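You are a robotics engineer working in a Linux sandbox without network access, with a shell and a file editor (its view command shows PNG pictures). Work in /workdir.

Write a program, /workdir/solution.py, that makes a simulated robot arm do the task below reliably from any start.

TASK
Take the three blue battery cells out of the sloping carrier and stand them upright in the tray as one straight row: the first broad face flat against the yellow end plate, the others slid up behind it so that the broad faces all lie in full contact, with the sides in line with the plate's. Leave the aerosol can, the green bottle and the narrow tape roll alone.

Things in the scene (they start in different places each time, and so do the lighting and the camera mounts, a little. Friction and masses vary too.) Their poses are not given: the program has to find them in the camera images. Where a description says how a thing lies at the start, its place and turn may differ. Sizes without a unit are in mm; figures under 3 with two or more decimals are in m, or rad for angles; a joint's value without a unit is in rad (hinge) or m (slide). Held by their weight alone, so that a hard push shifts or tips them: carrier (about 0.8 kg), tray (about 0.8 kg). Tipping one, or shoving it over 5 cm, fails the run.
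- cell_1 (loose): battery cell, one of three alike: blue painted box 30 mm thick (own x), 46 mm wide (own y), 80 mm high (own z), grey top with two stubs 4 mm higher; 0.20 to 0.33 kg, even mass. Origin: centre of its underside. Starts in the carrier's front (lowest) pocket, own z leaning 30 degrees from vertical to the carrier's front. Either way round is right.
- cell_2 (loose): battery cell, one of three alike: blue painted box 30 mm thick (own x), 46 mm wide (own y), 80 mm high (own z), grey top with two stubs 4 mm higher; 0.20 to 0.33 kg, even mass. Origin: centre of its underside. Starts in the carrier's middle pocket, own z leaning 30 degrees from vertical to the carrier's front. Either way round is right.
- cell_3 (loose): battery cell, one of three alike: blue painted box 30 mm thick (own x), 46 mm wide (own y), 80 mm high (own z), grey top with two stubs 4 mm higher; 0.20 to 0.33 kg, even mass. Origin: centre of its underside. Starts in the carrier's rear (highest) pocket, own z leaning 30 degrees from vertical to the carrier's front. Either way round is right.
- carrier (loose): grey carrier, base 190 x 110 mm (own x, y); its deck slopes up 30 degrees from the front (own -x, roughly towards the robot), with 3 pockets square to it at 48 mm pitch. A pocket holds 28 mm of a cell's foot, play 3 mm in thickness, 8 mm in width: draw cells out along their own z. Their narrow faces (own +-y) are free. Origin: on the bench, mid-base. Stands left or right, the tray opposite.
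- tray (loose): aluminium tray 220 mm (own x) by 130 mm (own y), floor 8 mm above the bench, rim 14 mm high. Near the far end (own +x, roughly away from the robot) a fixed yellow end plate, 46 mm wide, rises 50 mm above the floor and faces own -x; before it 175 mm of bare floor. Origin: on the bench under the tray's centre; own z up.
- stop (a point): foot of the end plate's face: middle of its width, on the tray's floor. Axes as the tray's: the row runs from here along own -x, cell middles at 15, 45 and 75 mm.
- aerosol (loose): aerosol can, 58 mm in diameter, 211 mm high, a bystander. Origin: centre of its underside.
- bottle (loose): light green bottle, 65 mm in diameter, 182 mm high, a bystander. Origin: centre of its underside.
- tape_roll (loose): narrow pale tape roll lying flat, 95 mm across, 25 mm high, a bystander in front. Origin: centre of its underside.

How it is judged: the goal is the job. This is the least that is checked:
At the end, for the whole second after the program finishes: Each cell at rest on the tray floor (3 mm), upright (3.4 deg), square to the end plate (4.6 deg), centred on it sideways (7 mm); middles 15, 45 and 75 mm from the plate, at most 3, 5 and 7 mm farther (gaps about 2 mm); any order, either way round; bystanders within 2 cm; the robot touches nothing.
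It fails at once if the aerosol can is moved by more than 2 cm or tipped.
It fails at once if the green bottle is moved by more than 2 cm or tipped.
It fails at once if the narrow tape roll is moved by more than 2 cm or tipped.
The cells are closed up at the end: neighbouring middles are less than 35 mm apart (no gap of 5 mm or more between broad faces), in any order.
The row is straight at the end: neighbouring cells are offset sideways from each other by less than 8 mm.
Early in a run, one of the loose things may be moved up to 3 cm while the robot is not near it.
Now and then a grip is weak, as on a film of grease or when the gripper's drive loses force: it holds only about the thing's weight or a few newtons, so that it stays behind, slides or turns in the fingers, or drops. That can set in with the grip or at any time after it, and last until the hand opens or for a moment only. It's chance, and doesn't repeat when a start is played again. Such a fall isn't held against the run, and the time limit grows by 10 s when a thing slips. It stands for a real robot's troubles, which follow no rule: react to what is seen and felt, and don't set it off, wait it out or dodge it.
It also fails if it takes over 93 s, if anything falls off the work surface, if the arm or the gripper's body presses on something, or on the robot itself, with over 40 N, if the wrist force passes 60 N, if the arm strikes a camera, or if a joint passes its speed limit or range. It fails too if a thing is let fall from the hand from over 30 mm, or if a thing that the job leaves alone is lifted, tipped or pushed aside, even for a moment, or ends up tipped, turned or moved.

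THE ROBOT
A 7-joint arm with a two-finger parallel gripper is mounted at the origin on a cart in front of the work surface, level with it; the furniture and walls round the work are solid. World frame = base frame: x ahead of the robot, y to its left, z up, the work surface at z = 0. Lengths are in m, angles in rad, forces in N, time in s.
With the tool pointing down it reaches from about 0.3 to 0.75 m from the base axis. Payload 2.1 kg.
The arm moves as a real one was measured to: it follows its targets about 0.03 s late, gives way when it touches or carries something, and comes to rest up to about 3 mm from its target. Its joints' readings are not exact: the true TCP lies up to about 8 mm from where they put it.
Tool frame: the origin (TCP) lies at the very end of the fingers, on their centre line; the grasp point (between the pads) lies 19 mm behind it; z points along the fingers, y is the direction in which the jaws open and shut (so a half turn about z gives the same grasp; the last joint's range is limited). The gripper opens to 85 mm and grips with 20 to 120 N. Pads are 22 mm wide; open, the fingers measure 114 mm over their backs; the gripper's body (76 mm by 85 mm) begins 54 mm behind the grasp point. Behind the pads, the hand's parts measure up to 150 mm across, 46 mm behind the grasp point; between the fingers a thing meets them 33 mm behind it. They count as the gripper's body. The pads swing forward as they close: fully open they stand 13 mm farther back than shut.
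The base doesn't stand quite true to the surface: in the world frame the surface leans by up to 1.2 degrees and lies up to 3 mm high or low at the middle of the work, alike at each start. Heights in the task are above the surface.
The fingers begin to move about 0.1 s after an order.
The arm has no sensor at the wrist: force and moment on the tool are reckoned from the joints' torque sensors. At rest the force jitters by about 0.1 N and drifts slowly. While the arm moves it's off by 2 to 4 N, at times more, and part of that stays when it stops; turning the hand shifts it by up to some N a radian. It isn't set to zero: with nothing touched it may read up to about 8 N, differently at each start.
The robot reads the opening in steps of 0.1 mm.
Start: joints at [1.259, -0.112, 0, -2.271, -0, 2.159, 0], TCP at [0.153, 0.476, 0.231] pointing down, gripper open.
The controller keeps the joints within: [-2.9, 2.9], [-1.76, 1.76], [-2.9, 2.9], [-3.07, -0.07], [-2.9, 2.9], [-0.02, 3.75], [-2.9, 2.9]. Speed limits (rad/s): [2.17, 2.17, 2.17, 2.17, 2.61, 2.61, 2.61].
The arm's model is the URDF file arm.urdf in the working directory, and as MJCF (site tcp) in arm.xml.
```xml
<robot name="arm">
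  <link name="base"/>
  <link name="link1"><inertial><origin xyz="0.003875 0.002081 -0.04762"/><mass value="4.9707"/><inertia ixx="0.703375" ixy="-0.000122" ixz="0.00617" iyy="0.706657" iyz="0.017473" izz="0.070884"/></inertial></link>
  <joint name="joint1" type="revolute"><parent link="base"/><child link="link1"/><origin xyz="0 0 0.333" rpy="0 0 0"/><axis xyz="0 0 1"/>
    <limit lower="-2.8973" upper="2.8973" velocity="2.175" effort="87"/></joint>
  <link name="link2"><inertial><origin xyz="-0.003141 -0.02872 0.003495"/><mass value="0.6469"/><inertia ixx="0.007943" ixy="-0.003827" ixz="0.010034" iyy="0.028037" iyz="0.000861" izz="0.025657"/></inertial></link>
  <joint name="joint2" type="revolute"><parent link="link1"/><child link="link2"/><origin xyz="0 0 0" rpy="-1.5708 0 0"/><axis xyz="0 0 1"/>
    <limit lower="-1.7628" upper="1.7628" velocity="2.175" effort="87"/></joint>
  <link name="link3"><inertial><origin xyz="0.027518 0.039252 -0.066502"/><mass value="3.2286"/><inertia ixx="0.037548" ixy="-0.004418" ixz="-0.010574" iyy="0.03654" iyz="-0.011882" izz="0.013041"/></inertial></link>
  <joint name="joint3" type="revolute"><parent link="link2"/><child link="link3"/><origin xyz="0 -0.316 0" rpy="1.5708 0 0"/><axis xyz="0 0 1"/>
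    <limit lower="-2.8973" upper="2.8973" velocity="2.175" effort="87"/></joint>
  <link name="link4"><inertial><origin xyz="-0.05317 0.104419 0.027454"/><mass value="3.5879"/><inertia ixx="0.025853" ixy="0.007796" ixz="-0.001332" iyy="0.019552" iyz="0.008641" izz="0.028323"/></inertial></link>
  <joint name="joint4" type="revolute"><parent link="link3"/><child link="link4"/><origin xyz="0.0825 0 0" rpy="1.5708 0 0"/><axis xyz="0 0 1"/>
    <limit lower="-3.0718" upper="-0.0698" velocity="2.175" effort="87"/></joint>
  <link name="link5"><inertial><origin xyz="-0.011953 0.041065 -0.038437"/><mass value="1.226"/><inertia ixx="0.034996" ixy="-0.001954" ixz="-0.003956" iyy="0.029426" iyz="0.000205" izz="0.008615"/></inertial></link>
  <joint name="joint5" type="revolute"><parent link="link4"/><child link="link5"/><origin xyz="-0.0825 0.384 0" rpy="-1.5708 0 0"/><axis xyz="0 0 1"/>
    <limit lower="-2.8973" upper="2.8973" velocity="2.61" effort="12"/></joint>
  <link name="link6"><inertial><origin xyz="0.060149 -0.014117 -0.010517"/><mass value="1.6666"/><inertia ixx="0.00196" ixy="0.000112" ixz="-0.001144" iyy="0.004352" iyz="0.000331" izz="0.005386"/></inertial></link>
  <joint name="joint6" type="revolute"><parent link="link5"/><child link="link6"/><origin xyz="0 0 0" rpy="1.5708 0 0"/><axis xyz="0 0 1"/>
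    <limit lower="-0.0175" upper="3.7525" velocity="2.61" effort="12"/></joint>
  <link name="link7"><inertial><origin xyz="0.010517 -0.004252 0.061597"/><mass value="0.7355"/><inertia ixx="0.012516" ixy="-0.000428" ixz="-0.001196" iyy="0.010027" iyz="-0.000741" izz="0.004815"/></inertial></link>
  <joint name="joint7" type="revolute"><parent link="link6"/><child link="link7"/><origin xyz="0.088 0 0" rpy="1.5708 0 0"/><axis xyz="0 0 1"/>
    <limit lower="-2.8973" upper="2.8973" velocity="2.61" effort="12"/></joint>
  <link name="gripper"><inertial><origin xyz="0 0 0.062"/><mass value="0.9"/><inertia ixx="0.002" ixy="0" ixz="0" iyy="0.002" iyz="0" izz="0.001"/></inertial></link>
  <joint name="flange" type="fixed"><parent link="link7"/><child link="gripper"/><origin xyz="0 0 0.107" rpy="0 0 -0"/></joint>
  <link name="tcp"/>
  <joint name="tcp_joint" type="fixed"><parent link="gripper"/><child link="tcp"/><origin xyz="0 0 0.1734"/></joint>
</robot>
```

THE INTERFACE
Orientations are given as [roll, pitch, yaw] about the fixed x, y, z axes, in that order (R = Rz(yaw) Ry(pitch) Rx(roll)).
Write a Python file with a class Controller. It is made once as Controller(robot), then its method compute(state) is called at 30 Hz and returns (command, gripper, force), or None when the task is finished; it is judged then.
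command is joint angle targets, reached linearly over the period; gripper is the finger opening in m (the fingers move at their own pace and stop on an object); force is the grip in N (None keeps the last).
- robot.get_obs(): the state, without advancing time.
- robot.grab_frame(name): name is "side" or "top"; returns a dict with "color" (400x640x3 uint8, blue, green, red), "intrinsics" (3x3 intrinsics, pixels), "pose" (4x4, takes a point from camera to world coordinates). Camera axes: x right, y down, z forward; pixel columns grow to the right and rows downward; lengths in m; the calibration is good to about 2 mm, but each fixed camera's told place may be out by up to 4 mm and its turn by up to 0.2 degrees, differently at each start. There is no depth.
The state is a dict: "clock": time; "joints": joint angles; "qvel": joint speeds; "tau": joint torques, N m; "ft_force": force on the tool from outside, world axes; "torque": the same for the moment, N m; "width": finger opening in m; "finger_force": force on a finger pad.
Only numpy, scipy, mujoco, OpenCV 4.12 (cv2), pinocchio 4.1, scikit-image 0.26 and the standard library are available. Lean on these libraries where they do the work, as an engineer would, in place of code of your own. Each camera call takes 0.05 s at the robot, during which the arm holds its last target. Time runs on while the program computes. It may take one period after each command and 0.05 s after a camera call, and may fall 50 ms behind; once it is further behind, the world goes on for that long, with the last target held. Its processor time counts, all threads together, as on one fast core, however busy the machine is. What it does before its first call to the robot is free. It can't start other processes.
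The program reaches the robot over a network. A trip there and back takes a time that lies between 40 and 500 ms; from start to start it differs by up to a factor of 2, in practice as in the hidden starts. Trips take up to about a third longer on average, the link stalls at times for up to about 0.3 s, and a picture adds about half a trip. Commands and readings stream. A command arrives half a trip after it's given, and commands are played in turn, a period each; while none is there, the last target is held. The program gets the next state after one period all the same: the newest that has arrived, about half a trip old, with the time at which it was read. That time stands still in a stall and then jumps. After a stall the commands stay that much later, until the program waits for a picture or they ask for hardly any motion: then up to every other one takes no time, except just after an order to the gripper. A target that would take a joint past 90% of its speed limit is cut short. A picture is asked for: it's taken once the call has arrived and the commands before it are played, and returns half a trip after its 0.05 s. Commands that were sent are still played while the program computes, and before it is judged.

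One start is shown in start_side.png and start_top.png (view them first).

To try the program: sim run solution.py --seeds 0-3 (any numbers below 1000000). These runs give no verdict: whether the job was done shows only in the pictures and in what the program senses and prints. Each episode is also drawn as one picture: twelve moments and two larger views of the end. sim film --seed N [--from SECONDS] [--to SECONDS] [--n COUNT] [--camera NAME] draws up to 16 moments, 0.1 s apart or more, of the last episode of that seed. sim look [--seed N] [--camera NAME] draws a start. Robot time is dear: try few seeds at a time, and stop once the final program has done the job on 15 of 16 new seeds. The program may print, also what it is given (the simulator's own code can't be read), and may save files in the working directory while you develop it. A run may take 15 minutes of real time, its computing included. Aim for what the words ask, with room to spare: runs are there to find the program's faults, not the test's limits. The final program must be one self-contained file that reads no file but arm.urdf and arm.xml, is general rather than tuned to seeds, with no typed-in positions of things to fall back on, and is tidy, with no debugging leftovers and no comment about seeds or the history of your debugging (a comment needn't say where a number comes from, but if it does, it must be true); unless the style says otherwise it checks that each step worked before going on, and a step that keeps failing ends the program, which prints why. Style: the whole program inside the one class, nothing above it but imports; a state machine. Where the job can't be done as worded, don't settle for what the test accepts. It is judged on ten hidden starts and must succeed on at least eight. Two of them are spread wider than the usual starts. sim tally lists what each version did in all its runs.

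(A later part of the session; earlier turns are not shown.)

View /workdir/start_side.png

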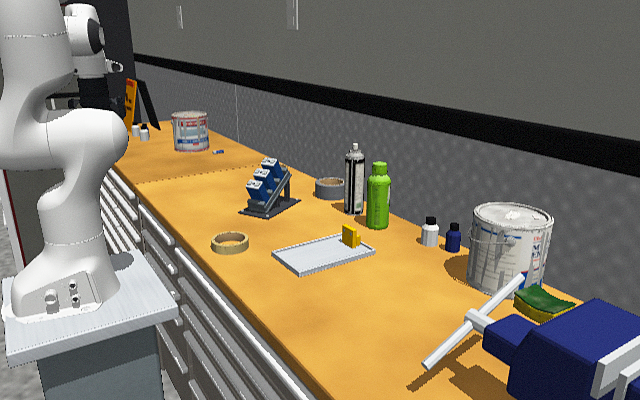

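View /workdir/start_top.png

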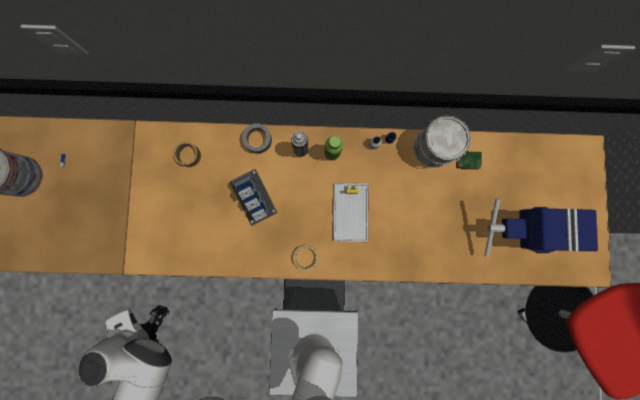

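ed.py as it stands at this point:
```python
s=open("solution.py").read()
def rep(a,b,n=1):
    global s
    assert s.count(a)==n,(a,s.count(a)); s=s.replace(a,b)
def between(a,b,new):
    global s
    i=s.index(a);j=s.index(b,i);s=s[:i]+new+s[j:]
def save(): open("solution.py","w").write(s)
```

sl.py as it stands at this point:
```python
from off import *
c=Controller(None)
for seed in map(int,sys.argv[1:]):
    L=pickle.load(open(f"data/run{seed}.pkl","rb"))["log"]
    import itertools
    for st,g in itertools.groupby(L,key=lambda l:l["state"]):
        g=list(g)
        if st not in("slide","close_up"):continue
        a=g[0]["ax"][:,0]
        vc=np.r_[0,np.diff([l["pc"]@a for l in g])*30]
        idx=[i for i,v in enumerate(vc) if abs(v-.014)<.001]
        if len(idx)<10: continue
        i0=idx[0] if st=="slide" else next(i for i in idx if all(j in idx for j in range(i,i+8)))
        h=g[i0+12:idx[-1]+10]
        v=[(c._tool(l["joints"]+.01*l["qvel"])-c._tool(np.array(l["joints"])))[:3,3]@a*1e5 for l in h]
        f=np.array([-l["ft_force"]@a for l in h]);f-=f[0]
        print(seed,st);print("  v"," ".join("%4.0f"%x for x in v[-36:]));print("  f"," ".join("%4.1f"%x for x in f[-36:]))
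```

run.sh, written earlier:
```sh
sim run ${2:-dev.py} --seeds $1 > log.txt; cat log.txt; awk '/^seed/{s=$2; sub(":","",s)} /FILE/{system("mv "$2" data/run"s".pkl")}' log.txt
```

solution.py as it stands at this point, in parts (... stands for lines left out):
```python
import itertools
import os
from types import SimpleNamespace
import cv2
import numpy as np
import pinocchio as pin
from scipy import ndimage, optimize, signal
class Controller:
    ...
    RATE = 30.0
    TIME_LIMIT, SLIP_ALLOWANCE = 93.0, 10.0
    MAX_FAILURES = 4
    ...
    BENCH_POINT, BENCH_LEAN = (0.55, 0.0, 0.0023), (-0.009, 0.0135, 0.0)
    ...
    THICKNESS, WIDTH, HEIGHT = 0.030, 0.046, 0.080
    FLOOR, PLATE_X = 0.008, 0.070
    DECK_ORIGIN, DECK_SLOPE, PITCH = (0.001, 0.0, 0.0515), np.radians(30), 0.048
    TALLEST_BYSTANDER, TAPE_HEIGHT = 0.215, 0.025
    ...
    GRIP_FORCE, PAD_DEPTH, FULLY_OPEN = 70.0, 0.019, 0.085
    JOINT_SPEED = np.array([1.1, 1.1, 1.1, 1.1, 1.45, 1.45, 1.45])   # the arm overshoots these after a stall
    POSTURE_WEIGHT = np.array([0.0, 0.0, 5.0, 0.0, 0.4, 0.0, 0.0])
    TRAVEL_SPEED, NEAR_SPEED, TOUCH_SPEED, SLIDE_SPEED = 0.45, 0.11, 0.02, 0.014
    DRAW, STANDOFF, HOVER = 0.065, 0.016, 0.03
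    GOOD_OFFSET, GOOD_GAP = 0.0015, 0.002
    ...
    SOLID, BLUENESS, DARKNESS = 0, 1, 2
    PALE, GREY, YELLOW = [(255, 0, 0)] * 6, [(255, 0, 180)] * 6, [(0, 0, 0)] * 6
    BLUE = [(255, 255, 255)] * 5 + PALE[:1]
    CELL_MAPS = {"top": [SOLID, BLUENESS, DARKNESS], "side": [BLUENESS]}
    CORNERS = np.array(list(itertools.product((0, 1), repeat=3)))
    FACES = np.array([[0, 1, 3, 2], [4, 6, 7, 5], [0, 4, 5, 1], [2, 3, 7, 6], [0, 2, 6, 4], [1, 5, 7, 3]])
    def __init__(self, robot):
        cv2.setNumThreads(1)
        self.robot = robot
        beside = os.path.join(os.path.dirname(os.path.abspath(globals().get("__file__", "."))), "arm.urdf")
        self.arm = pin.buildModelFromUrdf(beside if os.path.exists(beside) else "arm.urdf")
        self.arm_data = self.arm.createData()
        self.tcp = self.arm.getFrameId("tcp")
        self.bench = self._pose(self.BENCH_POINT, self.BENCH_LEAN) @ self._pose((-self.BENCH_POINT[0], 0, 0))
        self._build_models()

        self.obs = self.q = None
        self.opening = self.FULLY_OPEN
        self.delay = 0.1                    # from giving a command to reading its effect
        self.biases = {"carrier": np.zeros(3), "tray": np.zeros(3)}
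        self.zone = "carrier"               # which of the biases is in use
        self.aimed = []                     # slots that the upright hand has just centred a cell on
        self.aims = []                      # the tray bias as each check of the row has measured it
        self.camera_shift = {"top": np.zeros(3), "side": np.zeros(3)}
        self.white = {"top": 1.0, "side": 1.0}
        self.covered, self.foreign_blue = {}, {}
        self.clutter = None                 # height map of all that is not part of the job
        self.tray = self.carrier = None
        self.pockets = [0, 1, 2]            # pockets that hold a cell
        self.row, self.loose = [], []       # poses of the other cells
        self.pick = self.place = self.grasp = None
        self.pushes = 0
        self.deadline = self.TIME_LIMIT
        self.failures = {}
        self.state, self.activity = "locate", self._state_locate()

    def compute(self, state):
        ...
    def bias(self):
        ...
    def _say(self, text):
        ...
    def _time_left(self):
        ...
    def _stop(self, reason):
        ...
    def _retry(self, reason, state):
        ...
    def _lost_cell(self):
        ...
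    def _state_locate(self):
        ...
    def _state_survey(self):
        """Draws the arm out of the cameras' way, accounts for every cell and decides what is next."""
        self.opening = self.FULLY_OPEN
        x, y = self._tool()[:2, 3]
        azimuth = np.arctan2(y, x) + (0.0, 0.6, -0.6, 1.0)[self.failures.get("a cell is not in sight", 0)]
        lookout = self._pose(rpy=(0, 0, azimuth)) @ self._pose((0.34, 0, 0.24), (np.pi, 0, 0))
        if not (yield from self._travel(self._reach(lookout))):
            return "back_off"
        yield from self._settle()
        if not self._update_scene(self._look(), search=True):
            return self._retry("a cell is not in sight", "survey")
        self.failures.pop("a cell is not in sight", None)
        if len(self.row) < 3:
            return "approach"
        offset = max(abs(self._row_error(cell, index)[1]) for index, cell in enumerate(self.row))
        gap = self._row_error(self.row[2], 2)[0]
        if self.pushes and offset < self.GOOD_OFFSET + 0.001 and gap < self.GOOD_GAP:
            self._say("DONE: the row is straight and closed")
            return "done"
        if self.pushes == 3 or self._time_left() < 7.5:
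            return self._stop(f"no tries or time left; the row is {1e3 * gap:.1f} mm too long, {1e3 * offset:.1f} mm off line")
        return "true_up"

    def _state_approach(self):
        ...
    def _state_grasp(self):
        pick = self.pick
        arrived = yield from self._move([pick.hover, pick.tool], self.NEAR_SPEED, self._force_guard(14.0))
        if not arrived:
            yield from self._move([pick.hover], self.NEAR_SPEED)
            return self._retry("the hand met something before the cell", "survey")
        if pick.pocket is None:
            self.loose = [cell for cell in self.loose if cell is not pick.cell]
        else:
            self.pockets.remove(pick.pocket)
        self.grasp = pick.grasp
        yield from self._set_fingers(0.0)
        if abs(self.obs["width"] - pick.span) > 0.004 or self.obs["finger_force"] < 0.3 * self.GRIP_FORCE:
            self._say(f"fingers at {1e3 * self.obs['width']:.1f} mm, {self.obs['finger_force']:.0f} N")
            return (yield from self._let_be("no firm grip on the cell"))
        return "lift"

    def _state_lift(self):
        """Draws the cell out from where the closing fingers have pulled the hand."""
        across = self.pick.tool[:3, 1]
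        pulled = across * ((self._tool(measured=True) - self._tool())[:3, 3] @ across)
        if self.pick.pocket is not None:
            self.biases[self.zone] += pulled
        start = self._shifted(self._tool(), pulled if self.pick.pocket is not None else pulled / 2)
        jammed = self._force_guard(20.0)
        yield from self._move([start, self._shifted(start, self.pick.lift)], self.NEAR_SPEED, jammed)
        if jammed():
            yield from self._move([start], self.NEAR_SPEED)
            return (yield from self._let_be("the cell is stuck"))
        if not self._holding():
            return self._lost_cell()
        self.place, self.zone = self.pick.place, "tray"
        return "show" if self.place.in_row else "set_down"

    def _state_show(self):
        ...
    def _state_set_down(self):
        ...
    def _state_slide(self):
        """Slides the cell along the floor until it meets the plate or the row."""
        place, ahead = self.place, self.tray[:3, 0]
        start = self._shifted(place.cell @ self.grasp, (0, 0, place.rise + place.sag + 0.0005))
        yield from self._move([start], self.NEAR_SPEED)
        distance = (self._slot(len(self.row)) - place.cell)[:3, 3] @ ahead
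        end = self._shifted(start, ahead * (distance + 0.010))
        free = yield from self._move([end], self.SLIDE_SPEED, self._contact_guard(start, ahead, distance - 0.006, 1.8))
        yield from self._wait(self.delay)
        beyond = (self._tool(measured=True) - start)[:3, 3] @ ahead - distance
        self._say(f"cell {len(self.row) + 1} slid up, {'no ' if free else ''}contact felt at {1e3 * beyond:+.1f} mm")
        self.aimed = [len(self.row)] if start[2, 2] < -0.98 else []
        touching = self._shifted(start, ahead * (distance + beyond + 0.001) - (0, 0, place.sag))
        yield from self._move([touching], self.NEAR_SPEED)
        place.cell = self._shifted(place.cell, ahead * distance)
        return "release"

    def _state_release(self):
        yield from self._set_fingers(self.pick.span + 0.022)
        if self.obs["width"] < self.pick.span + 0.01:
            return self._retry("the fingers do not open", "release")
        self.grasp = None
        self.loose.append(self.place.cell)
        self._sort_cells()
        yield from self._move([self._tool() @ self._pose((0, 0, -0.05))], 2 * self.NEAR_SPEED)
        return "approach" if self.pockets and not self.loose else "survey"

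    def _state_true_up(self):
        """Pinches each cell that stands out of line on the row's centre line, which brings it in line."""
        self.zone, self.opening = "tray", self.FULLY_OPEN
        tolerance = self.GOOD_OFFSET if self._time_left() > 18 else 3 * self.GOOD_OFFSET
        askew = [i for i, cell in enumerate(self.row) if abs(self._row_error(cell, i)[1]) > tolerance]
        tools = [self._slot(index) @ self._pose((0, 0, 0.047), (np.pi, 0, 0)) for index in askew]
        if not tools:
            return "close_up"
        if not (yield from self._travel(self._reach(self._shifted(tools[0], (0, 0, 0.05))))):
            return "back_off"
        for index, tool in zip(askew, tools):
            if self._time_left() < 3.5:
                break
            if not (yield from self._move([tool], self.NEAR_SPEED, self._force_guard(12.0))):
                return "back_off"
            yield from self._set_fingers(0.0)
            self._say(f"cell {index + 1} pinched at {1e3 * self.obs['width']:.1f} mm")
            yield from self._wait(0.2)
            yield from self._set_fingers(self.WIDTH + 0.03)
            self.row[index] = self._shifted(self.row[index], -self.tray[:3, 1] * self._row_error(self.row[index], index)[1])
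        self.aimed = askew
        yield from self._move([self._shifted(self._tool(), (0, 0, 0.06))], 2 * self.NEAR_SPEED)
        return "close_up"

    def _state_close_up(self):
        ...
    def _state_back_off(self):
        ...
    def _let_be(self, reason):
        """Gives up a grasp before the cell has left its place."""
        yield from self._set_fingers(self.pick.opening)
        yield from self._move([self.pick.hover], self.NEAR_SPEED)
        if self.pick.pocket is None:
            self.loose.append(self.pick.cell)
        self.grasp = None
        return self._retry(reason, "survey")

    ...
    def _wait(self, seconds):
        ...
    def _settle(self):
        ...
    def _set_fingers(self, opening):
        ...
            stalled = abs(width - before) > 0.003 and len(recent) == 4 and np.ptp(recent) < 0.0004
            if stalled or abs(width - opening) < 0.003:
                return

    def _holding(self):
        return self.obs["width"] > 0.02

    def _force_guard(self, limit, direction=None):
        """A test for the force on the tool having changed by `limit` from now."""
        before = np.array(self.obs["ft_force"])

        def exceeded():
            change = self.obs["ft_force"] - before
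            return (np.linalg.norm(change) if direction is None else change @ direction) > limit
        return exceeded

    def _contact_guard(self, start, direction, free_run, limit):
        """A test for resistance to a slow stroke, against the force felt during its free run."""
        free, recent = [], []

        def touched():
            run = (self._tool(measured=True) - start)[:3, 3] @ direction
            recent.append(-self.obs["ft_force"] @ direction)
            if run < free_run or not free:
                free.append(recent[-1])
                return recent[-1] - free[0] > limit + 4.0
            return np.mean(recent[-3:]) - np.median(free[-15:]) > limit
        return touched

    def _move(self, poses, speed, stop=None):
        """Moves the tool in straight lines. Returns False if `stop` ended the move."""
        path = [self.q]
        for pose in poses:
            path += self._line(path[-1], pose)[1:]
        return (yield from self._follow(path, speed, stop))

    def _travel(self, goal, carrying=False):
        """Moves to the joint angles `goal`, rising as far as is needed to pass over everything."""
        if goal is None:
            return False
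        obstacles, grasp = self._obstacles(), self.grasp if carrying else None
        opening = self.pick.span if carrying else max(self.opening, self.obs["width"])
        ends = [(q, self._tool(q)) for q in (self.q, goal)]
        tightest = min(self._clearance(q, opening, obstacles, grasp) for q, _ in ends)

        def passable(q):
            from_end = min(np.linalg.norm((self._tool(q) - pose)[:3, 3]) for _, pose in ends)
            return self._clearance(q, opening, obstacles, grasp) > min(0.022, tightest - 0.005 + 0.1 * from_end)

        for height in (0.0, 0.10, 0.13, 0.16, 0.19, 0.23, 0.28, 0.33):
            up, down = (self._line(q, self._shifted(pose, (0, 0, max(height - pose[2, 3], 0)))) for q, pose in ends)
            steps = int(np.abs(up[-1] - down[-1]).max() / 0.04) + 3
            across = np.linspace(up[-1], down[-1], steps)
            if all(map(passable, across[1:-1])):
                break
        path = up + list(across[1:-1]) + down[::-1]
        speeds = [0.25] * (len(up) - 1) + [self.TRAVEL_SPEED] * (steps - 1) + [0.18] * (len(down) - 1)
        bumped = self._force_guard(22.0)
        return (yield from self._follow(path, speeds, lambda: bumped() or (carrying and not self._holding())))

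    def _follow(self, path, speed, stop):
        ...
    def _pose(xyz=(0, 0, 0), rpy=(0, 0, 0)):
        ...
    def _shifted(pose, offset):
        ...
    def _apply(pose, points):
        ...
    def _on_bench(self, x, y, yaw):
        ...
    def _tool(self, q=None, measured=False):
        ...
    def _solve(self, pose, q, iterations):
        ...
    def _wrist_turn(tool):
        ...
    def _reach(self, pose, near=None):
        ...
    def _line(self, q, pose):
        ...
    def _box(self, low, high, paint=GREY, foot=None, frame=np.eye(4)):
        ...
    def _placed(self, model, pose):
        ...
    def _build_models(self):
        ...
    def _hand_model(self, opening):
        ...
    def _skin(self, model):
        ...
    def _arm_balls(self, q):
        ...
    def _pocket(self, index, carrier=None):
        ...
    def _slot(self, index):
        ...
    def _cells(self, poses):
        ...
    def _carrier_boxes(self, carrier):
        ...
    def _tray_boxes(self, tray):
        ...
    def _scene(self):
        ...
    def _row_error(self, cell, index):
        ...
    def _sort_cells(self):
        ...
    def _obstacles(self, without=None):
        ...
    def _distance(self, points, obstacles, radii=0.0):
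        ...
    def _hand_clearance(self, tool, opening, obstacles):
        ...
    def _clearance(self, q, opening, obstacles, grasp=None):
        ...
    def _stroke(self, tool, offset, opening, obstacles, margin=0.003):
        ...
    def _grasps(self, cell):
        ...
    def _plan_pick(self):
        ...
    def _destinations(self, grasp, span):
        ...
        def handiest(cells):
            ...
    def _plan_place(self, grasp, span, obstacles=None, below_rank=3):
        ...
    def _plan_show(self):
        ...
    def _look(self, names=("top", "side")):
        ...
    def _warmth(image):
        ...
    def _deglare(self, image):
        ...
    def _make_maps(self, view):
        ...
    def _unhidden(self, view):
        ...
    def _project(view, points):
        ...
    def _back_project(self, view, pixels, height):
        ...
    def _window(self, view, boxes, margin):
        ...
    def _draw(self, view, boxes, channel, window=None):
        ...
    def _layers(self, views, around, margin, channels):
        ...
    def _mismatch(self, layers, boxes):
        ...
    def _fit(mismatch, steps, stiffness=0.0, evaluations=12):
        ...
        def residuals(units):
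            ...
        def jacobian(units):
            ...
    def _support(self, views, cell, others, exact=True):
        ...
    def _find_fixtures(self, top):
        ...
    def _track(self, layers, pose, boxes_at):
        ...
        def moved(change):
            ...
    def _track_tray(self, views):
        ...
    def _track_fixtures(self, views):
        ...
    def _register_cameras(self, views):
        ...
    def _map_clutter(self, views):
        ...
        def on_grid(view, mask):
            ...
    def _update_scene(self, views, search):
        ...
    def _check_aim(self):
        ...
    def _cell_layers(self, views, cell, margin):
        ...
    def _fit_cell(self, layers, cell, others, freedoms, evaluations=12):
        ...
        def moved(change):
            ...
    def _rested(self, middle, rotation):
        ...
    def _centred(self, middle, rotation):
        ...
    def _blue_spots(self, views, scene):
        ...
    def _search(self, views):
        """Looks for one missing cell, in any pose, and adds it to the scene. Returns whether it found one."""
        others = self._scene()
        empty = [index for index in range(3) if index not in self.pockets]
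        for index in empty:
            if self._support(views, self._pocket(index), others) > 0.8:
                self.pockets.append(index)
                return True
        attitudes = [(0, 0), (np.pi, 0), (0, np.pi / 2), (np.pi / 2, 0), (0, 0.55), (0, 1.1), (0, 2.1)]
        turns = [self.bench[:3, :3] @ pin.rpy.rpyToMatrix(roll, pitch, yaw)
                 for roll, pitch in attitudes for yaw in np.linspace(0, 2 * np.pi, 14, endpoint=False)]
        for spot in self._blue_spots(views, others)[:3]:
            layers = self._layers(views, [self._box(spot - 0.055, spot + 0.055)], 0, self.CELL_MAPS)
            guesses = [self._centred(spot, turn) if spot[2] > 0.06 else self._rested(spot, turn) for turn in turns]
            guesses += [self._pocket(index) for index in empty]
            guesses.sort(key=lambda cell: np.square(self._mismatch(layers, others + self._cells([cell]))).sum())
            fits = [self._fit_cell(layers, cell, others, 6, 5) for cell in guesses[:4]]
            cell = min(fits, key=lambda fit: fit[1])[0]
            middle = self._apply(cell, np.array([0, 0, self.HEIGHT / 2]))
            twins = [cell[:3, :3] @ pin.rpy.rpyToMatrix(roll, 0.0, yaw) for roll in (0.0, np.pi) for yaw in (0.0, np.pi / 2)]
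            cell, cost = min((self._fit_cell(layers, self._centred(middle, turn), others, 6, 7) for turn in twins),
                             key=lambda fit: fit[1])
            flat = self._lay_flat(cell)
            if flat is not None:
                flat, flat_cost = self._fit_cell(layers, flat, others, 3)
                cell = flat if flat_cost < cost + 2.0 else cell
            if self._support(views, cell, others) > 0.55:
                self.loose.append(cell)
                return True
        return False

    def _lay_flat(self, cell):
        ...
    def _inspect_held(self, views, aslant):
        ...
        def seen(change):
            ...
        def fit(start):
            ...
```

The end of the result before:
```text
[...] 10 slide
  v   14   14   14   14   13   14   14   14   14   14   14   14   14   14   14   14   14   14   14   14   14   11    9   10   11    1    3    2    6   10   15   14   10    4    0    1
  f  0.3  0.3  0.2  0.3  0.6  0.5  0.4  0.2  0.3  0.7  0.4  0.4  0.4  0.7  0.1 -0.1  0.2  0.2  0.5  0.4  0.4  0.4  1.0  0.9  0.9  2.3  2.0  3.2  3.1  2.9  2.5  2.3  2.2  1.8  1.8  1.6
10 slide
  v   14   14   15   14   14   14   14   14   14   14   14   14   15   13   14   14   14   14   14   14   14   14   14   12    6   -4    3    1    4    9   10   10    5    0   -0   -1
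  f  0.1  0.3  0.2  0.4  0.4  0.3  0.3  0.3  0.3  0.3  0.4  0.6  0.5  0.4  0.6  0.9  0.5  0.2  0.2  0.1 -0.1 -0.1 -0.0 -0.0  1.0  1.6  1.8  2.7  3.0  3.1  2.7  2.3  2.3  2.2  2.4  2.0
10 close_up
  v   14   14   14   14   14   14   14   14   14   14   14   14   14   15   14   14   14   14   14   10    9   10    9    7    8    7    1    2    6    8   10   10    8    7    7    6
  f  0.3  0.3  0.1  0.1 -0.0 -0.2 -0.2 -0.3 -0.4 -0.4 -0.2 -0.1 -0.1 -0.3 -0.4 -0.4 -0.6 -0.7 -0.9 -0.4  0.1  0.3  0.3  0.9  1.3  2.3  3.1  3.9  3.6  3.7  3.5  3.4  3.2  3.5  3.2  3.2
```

```bash
cd /workdir; cp solution.py sol_v7.py; (OMP_NUM_THREADS=1 python ideal.py 0 60 > before.txt) ; cat > e.py <<'E'
from ed import *
between('    def _force_guard(', '    def _move(', '''    def _force_guard(self, limit, direction=None):
        """A test for the force on the tool having changed by `limit` from now, for more than one reading."""
        before, changes = np.array(self.obs["ft_force"]), [0.0]

        def exceeded():
            change = self.obs["ft_force"] - before
            changes.append(np.linalg.norm(change) if direction is None else change @ direction)
            return min(changes[-2:]) > limit
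        return exceeded

    def _contact_guard(self, start, direction, free_run, limit):
        """A test for a slow stroke meeting something after its free run.

        The tray gives way at little more than the force reading's drift, so a slight rise
        counts as well if the tool stalls at the same time.
        """
        free, forces = [], []

        def touched():
            tool = self._tool(measured=True)
            speed = (self._tool(self.obs["joints"] + 0.01 * np.array(self.obs["qvel"])) - tool)[:3, 3] @ direction / 0.01
            forces.append(-self.obs["ft_force"] @ direction)
            if (tool - start)[:3, 3] @ direction < free_run or len(free) < 5:
                free.append(forces[-1])
                return forces[-1] - free[0] > limit + 4.0
            stalled = speed < 0.35 * self.SLIDE_SPEED and forces[-1] - np.median(forces[-12:-3]) > 0.8
            return stalled or np.mean(forces[-3:]) - np.median(free[-15:]) > limit
        return touched

''')
rep('''(distance + 0.010))
        free = yield from self._move([end], self.SLIDE_SPEED, self._contact_guard(start, ahead, distance - 0.006, 1.8))''',
'''(distance + 0.008))
        free = yield from self._move([end], self.SLIDE_SPEED, self._contact_guard(start, ahead, distance - 0.006, 2.2))''')
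rep('''        yield from self._set_fingers(0.0)
        if abs(self.obs["width"] - pick.span)''','''        yield from self._set_fingers(0.0)
        yield from self._wait(0.15)
        if abs(self.obs["width"] - pick.span)''')
rep('''        jammed = self._force_guard(20.0)
        yield from self._move([start, self._shifted(start, self.pick.lift)], self.NEAR_SPEED, jammed)
        if jammed():
''','''        if not (yield from self._move([start, self._shifted(start, self.pick.lift)], self.NEAR_SPEED, self._force_guard(20.0))):
''')
rep('''        if self.pick.pocket is None:
            self.loose.append(self.pick.cell)
        self.grasp = None
''','''        self.grasp = None
''')
rep('''        azimuth = np.arctan2(y, x) + (0.0, 0.6, -0.6, 1.0)[self.failures.get("a cell is not in sight", 0)]
        lookout = self._pose(rpy=(0, 0, azimuth)) @ self._pose((0.34, 0, 0.24), (np.pi, 0, 0))
''','''        azimuth = np.arctan2(y, x) + (0.0, 0.6, -0.6, 1.0)[self.failures.get("a cell is not in sight", 0)]
        missing = len(self.pockets + self.row + self.loose) < 3
        lookout = self._pose(rpy=(0, 0, azimuth)) @ self._pose((0.27, 0, 0.38) if missing else (0.34, 0, 0.24), (np.pi, 0, 0))
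''')
rep('self._pocket(index), others) > 0.8:','self._pocket(index), others) > 0.7:')
rep('''            if self._support(views, cell, others) > 0.55:
''','''            column, row = self._project(views[0], middle).round()
            in_view = ndimage.map_coordinates(views[0].free, [[row], [column]], order=0)[0]
            rests = self._distance(self._apply(cell, self.cell_skin), self._obstacles()) < 0.012
            if in_view and rests and self._support(views, cell, others) > 0.55:
''')
rep('''        for height in (0.0, 0.10, 0.13, 0.16, 0.19, 0.23, 0.28, 0.33):
''','''        for height in (0.0, 0.10, 0.12, 0.14, 0.16, 0.18, 0.205, 0.23, 0.28, 0.33):
''')
rep('''            across = np.linspace(up[-1], down[-1], steps)
''','''            across = np.linspace(up[-1], down[-1], steps)
            # The shoulder takes up the sag or hump that the tool makes between the two sets of angles.
            x, y, z = np.transpose([self._tool(q)[:3, 3] for q in across])
            across[:, 1] += (z - np.linspace(z[0], z[-1], steps)) / np.maximum(np.hypot(x, y), 0.25)
''')
save()
E
python e.py; OMP_NUM_THREADS=1 python ideal.py 0 60 > after.txt; for f in before.txt after.txt; do grep -c done $f; awk '{t+=$4;z+=$10; if($10>m)m=$10}END{print t/NR,z/NR,m}' $f; done; head -12 after.txt
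```

```text
60
44.05 0.232833 0.29
60
44.35 0.219167 0.28
  0  done t 39 picks 3 dev 0.2 z 0.17 q3 0.05 q5 2.35 q7 2.75 q4 2.96 v 1.4 cpu 0.2 car r 0.48 tray r 0.53 
  1  done t 45 picks 3 dev 0.1 z 0.21 q3 0.06 q5 0.24 q7 0.29 q4 2.72 v 1.4 cpu 0.1 car r 0.61 tray r 0.67 
  2  done t 44 picks 3 dev 0.2 z 0.21 q3 0.05 q5 1.98 q7 2.14 q4 2.84 v 1.4 cpu 0.2 car r 0.55 tray r 0.51 
  3  done t 44 picks 3 dev 0.1 z 0.23 q3 0.40 q5 1.39 q7 2.02 q4 2.72 v 1.4 cpu 0.1 car r 0.54 tray r 0.57 
  4  done t 46 picks 3 dev 0.1 z 0.23 q3 0.03 q5 1.35 q7 2.07 q4 2.72 v 1.4 cpu 0.2 car r 0.61 tray r 0.51 
  5  done t 44 picks 3 dev 0.1 z 0.21 q3 0.27 q5 1.40 q7 1.83 q4 2.87 v 1.4 cpu 0.2 car r 0.61 tray r 0.50 
  6  done t 46 picks 3 dev 0.1 z 0.23 q3 0.06 q5 1.64 q7 2.08 q4 2.87 v 1.4 cpu 0.2 car r 0.51 tray r 0.62 
  7  done t 44 picks 3 dev 0.1 z 0.21 q3 0.70 q5 0.87 q7 0.66 q4 2.92 v 1.4 cpu 0.2 car r 0.65 tray r 0.51 
  8  done t 43 picks 3 dev 0.1 z 0.23 q3 0.08 q5 1.45 q7 1.75 q4 2.72 v 1.4 cpu 0.1 car r 0.62 tray r 0.69 
  9  done t 46 picks 3 dev 0.1 z 0.23 q3 0.24 q5 1.07 q7 2.11 q4 2.72 v 1.4 cpu 0.2 car r 0.52 tray r 0.67 
 10  done t 47 picks 3 dev 0.1 z 0.23 q3 0.03 q5 1.52 q7 2.10 q4 2.73 v 1.4 cpu 0.2 car r 0.54 tray r 0.51 
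 11  done t 48 picks 3 dev 0.1 z 0.23 q3 0.04 q5 1.66 q7 2.21 q4 2.90 v 1.4 cpu 0.4 car r 0.56 tray r 0.45
```

```bash
cd /workdir; grep -n "delay" solution.py; cat > lat.py <<'E'
import pickle,numpy as np
for s in range(12):
    L=pickle.load(open(f"data/run{s}.pkl","rb"))["log"]
    q=np.array([l["q"] for l in L]);j=np.array([l["joints"] for l in L])
    e=[np.median(np.abs(q[:len(q)-k,0]-j[k:,0])[np.abs(np.gradient(q[:,0]))[:len(q)-k]>.01]) for k in range(25)]
    print(s,np.argmin(e),end="; ")
E
python lat.py; OMP_NUM_THREADS=1 python ideal.py 1 60 | grep -v " done "; bash run.sh 8,11,12,13 drop2.py | cut -c1-220
```

```text
69:        self.delay = 0.1                    # from giving a command to reading its effect
258:        yield from self._wait(self.delay)
275:        yield from self._wait(self.delay)
338:        yield from self._wait(self.delay)
342:        yield from self._wait(self.delay)
367:        yield from self._wait(self.delay)
0 4; 1 4; 2 4; 3 4; 4 3; 5 4; 6 4; 7 4; 8 3; 9 4; 10 4; 11 4;   7 narrow[0.56 0.02] stopped t 2 picks 0 dev 0.0 z 0.00 q3 0.00 q5 0.00 q7 0.00 q4 2.72 v 1.1 cpu 0.3 car r 0.65 tray r 0.51 {'no way to take a cell', 'STOPPED: no way to take a cell, 4 times'}
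 15 narrow[0.45 0.12] stopped t 2 picks 0 dev 0.0 z 0.00 q3 0.00 q5 0.00 q7 0.00 q4 2.72 v 1.1 cpu 0.2 car r 0.60 tray r 0.50 {'no way to take a cell', 'STOPPED: no way to take a cell, 4 times'}
seed 8: ran (63.43 s, 2.7 s of it while the program computed)
  peaks (forces smoothed over 0.04 s; joint_speed as a share of its limit): {'wrist_N': 10.94, 'joint_speed': 0.64}
  printed:
       [locate 0.0]   [approach 0.0](cpu 0.53)  2.6 s  the tray lies 16 mm from where it was expected
       [grasp 2.1]   [lift 4.2]   [show 5.0]      inspect True dG [0. 0. 0.] bias [-0.2 -4.1  0. ]
       [set_down 7.2]      inspect False dG [-4.1  0.   0.4] bias [-0.2 -4.1  0. ]
       [slide 11.0] 13.0 s  cell 1 slid up, contact felt at +1.4 mm
       [release 13.2]   [approach 14.2] 16.9 s    row 1: +1.0 mm back, -2.2 mm aside
       [grasp 16.7]   [lift 18.6]TEST DROP lift [0.49 0.22 0.11]
       [show 19.4] 20.3 s  the cell slipped out of the fingers
       [survey 20.3] 22.0 s    row 1: +1.0 mm back, -2.2 mm aside
     22.0 s    loose cell at [0.259 0.194 0.019], axis [ 0.92 -0.39 -0.01]
       [approach 21.7](cpu 1.23)   [grasp 24.5]   [lift 26.0]   [show 26.6]      inspect True dG [0. 0. 0.] bias [-0.3 -5.2  0. ]
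       [set_down 28.7]      inspect False dG [-1.5  0.  -3.7] bias [-0.3 -5.2  0. ]
       [slide 31.1] 33.0 s  cell 2 slid up, contact felt at +0.1 mm
       [release 33.2]   [approach 34.1] 36.3 s    row 1: +0.5 mm back, -2.7 mm aside
     36.3 s    row 2: +0.2 mm back, +3.9 mm aside
       [grasp 36.0](cpu 0.32)   [lift 38.0]   [show 38.7]      inspect True dG [0. 0. 0.] bias [-0.3 -4.8  0. ]
       [set_down 40.8]      inspect False dG [-5.3  0.   0.1] bias [-0.3 -4.8  0. ]
       [slide 44.3] 46.3 s  cell 3 slid up, contact felt at +3.2 mm
       [release 46.5]   [survey 47.4] 49.2 s    row 1: +0.6 mm back, -2.7 mm aside
     49.2 s    row 2: +0.2 mm back, +3.8 mm aside
     49.2 s    row 3: -1.0 mm back, -1.5 mm aside
       [true_up 48.9](cpu 0.46) 52.1 s  cell 1 pinched at 45.1 mm
     53.6 s  cell 2 pinched at 45.1 mm
       [close_up 54.9]   [survey 59.9] 61.6 s    row 1: +0.5 mm back, -0.4 mm aside
     61.6 s    row 2: +1.0 mm back, +0.5 mm aside
     61.6 s    row 3: -0.6 mm back, +0.9 mm aside
     61.6 s  DONE: the row is straight and closed
       [done 61.4](cpu 0.43)
    FILE /workdir/data/r1799217227506_2862.pkl
seed 11: ran (18.6 s, 4.31 s of it while the program computed)
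  peaks (forces smoothed over 0.04 s; joint_speed as a share of its limit): {'wrist_N': 8.66, 'joint_speed': 0.62}
  printed:
       [locate 0.0]   [approach 0.0](cpu 0.49)   [grasp 2.5]   [lift 4.3]   [show 5.1]TEST DROP show [0.42 0.1  0.23]
      7.2 s  the cell slipped out of the fingers
       [survey 7.2]  8.9 s  the tray lies 27 mm from where it was expected
      8.9 s  a cell is not in sight
    (cpu 2.24) 11.8 s  a cell is not in sight
    (cpu 1.69) 14.3 s  a cell is not in sight
    (cpu 1.23) 16.9 s  STOPPED: a cell is not in sight, 4 times
       [stopped 16.6](cpu 0.62)
    FILE /workdir/data/r1799217166815_2863.pkl
seed 12: ran (63.18 s, 2.56 s of it while the program computed)
  peaks (forces smoothed over 0.04 s; joint_speed as a share of its limit): {'wrist_N': 9.86, 'joint_speed': 0.61}
  printed:
       [locate 0.0]   [approach 0.0](cpu 0.65)  3.9 s  the tray lies 16 mm from where it was expected
       [grasp 3.6]  5.4 s  fingers at 45.9 mm, 14 N
      6.6 s  no firm grip on the cell
       [survey 6.6]   [approach 8.3]   [grasp 10.3]   [lift 12.2]   [show 12.9]      inspect True dG [0. 0. 0.] bias [ 0.   0.2 -0. ]
       [set_down 16.3]      inspect False dG [8.2 0.  3.2] bias [ 0.   0.2 -0. ]
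       [slide 19.5] 21.1 s  cell 1 slid up, contact felt at -2.7 mm
       [release 21.3]   [approach 22.2] 25.1 s    row 1: +3.0 mm back, +1.0 mm aside
       [grasp 24.8]   [lift 26.7]   [show 27.5]      inspect True dG [0. 0. 0.] bias [-0.1 -0.7  0. ]
       [set_down 30.8]      inspect False dG [ 6.8 -0.   2.1] bias [-0.1 -0.7  0. ]
       [slide 34.3] 36.1 s  cell 2 slid up, contact felt at -2.5 mm
       [release 36.3]   [approach 37.2] 40.3 s    row 1: +3.2 mm back, +0.8 mm aside
     40.3 s    row 2: +1.6 mm back, +0.1 mm aside
       [grasp 40.1](cpu 0.34)   [lift 42.0]   [show 42.8](cpu 0.32)      inspect True dG [0. 0. 0.] bias [-0.2 -0.8  0. ]
       [set_down 45.7]      inspect False dG [5.5 0.  1.8] bias [-0.2 -0.8  0. ]
       [slide 48.7] 50.5 s  cell 3 slid up, contact felt at -2.5 mm
       [release 50.6]   [survey 51.6] 53.2 s    row 1: +3.3 mm back, +0.8 mm aside
     53.2 s    row 2: +3.8 mm back, -0.1 mm aside
     53.2 s    row 3: +1.9 mm back, +0.0 mm aside
       [close_up 53.0](cpu 0.55)   [survey 59.2] 61.4 s    row 1: +2.8 mm back, +0.7 mm aside
     61.4 s    row 2: +3.9 mm back, -0.2 mm aside
     61.4 s    row 3: +0.8 mm back, +0.1 mm aside
     61.4 s  DONE: the row is straight and closed
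       [done 61.2](cpu 0.35)
    FILE /workdir/data/r1799217225363_2865.pkl
seed 13: ran (72.2 s, 2.92 s of it while the program computed)
  peaks (forces smoothed over 0.04 s; joint_speed as a share of its limit): {'wrist_N': 10.39, 'joint_speed': 0.67}
  printed:
       [locate 0.0]   [approach 0.0](cpu 0.54)  3.2 s  the tray lies 28 mm from where it was expected
       [grasp 3.0]   [lift 4.8]   [show 5.7]TEST DROP show [0.6  0.01 0.21]
      8.5 s  the cell slipped out of the fingers
       [survey 8.5] 10.5 s    loose cell at [0.604 0.097 0.03 ], axis [-0.03  1.    0.01]
       [approach 10.3](cpu 1.35)   [grasp 13.2]   [lift 14.6]   [set_down 15.2] 17.4 s  the cell has moved in the fingers: 23 mm, 4 deg
          inspect False dG [ 0.  22.6  9.3] bias [0. 0. 0.]
       [release 19.1]   [survey 20.0] 22.7 s    loose cell at [0.566 0.112 0.009], axis [0.01 0.01 1.  ]
       [approach 22.4](cpu 0.34)   [grasp 24.1]   [lift 25.7]   [show 26.3]      inspect True dG [0. 0. 0.] bias [ 0.2  0.8 -0. ]
       [set_down 27.4]      inspect False dG [-0.2  0.  -0.6] bias [ 0.2  0.8 -0. ]
       [slide 30.5] 32.1 s  cell 1 slid up, contact felt at -1.5 mm
       [release 32.3]   [approach 33.2] 35.8 s    row 1: +0.3 mm back, +2.5 mm aside
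       [grasp 35.6]   [lift 37.4]   [show 38.2]      inspect True dG [0. 0. 0.] bias [-0.4 -1.6  0. ]
       [set_down 41.2]      inspect False dG [ 5.2 -0.  -0.1] bias [-0.4 -1.6  0. ]
       [slide 44.6] 46.5 s  cell 2 slid up, contact felt at +0.7 mm
       [release 46.7]   [approach 47.6] 50.1 s    row 1: +0.9 mm back, +1.4 mm aside
     50.1 s    row 2: +0.3 mm back, -0.6 mm aside
       [grasp 49.8](cpu 0.32)   [lift 51.7]   [show 52.5]      inspect True dG [0. 0. 0.] bias [-0.3 -1.3  0. ]
       [set_down 54.8]      inspect False dG [ 4.3  0.  -1. ] bias [-0.3 -1.3  0. ]
       [slide 58.3] 60.1 s  cell 3 slid up, contact felt at +0.0 mm
       [release 60.3]   [survey 61.3] 63.1 s    row 1: +0.8 mm back, +1.5 mm aside
     63.1 s    row 2: +0.3 mm back, -0.7 mm aside
     63.1 s    row 3: -0.2 mm back, -1.4 mm aside
       [close_up 62.9](cpu 0.39)   [survey 68.5] 70.4 s    row 1: +0.9 mm back, +2.3 mm aside
     70.4 s    row 2: +0.4 mm back, -0.7 mm aside
     70.4 s    row 3: -0.8 mm back, -1.1 mm aside
     70.4 s  DONE: the row is straight and closed
       [done 70.1](cpu 0.42)
    FILE /workdir/data/r1799217241963_2864.pkl
seed 8 drawn, picture: /workdir/pics/film_80_8.png
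seed 11 drawn, picture: /workdir/pics/film_80_11.png
seed 12 drawn, picture: /workdir/pics/film_80_12.png
seed 13 drawn, picture: /workdir/pics/film_80_13.png
4 run
```

View /workdir/pics/film_80_12.png

View /workdir/pics/film_80_11.png

```bash
cd /workdir; sim tally | tail -3; OMP_NUM_THREADS=1 python sl.py 12
```

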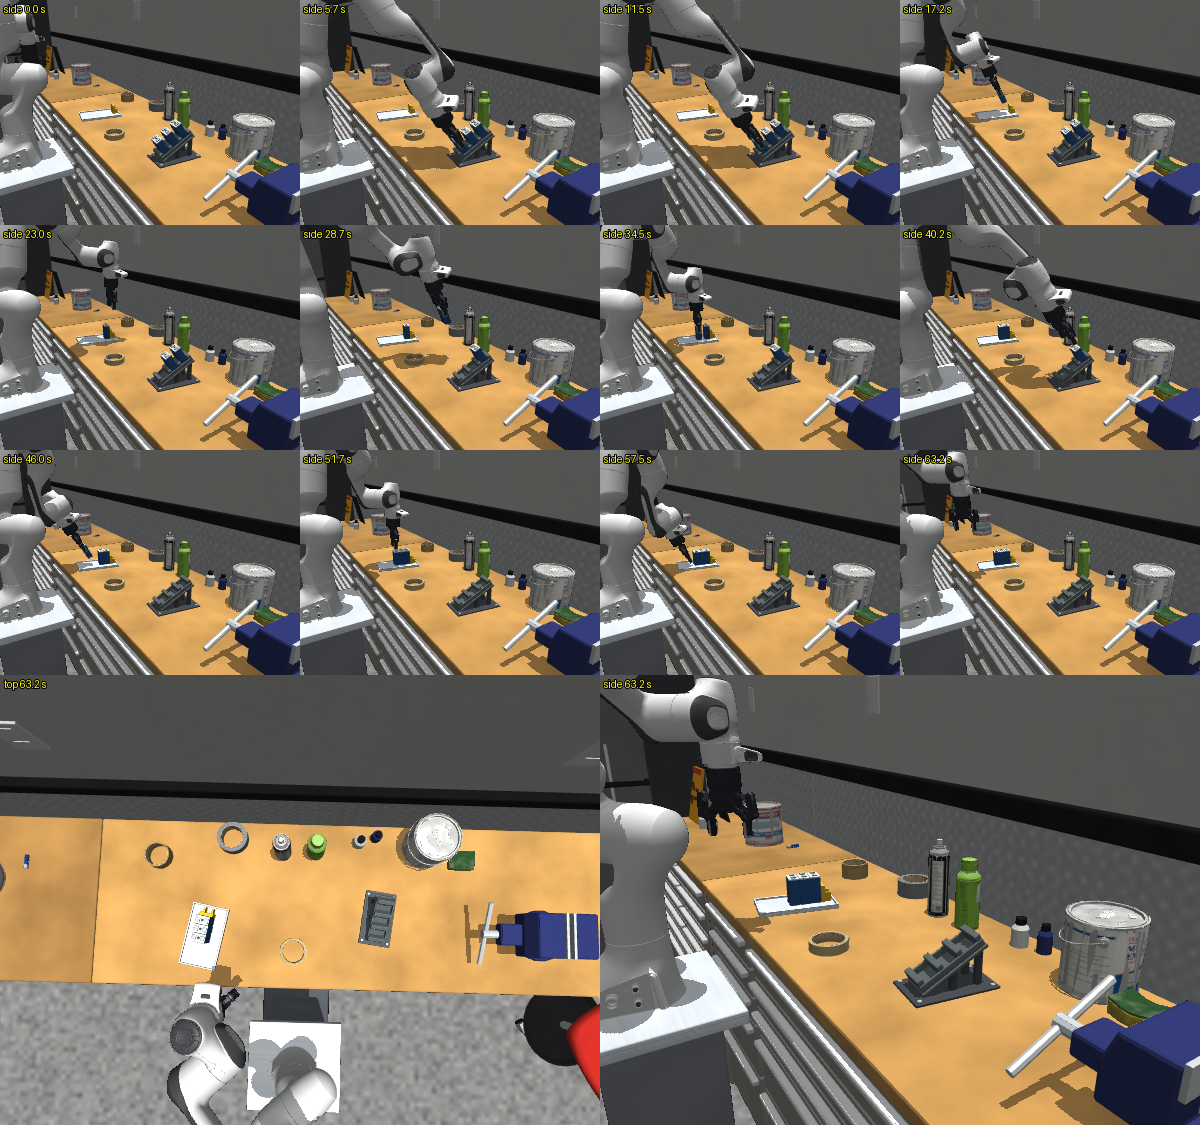

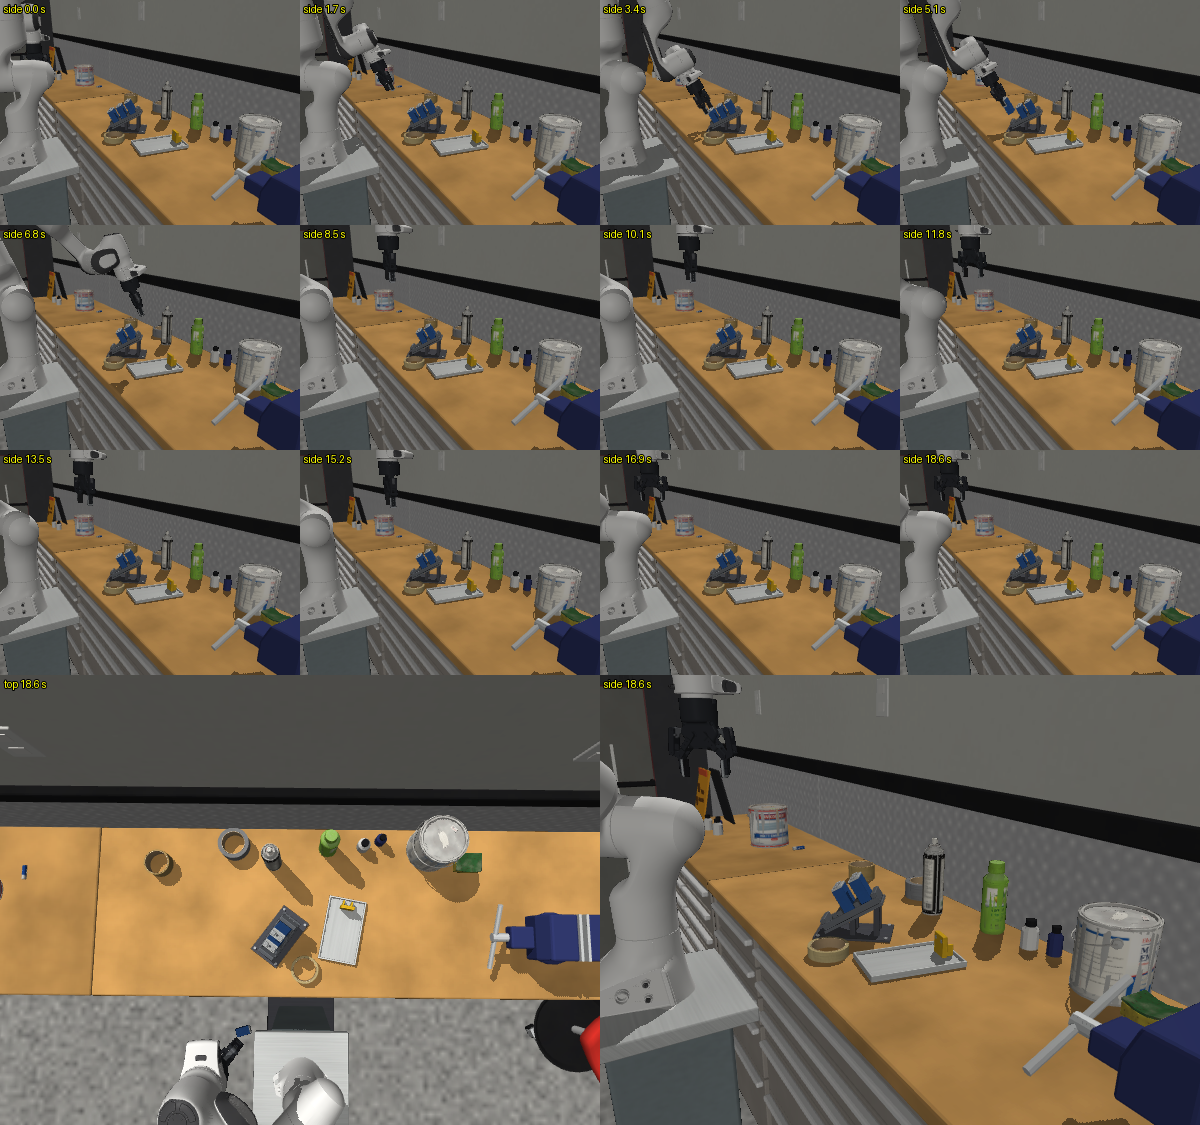

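```text
version 6, drop.py: 4 runs, on seeds 4-7; peak wrist force 15 N, highest fall 8 mm, largest shift of a thing to be left alone 4 mm
version 7, drop2.py: 8 runs, on seeds 8-13; peak wrist force 12 N, highest fall 772 mm, largest shift of a thing to be left alone 15 mm
The program as it stands hasn't run.
12 slide
  v   14   13   13   13   13   13   14   14   15   15   15   14   14   14   14   14   13   14    8    2    2    4    5    7    5    3   -0    1   -1
  f  0.0  0.0  0.1 -0.1  0.2  0.4  0.1  0.3  0.2  0.5  0.6  0.5  0.7  0.8  0.3  0.3  0.4  0.6  1.2  1.1  2.0  2.4  2.5  2.2  2.0  1.9  1.9  1.8  1.7
12 slide
  v   14   13   13   12   11   12   13   14   15   15   15   15   14   14   14   13   14   14   14   14   14   15   14   14   12   12   12    3    1   -0    0    1   -1   -0   -0   -1
  f  0.0 -0.0 -0.2 -0.1 -0.3 -0.2 -0.2 -0.0  0.0 -0.1  0.2 -0.1  0.0 -0.1 -0.4 -0.4 -0.3 -0.2 -0.2 -0.2 -0.3 -0.4 -0.6 -0.5 -0.2  0.0  0.2  2.0  1.9  2.0  2.1  1.8  1.8  2.0  1.7  1.9
12 slide
  v   15   14   13   12   12   13   13   14   15   15   15   14   15   14   13   14   13   12   11   12   12   13   14   12   11    9   -0   -0    2    6    8    7    2   -1   -2
  f  0.0 -0.0 -0.2  0.4  0.2  0.4  0.5  0.5  0.2  0.2  0.1  0.0  0.1  0.2 -0.0  0.2  0.2  0.2  0.2  0.3  0.5  0.6  0.5  0.7  1.1  1.4  2.3  2.7  3.1  3.2  3.0  2.8  2.6  1.9  1.4
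12 close_up
  v   14   14   14   14   14   14   14   14   14   14   14   14   14   15   14   14   14   14   15   14   11    1    1   -0   -0    0    1    1    5    9   12   14   13    9    3   -1
  f  1.7  1.9  1.9  2.0  1.6  1.5  1.2  1.1  1.2  1.2  1.5  1.2  0.9  1.2  0.6  0.8  0.9  0.8  0.8  0.8  0.8  2.8  3.3  3.6  3.4  3.5  3.6  4.3  4.1  4.0  4.4  4.4  4.1  3.8  4.0  4.1
```

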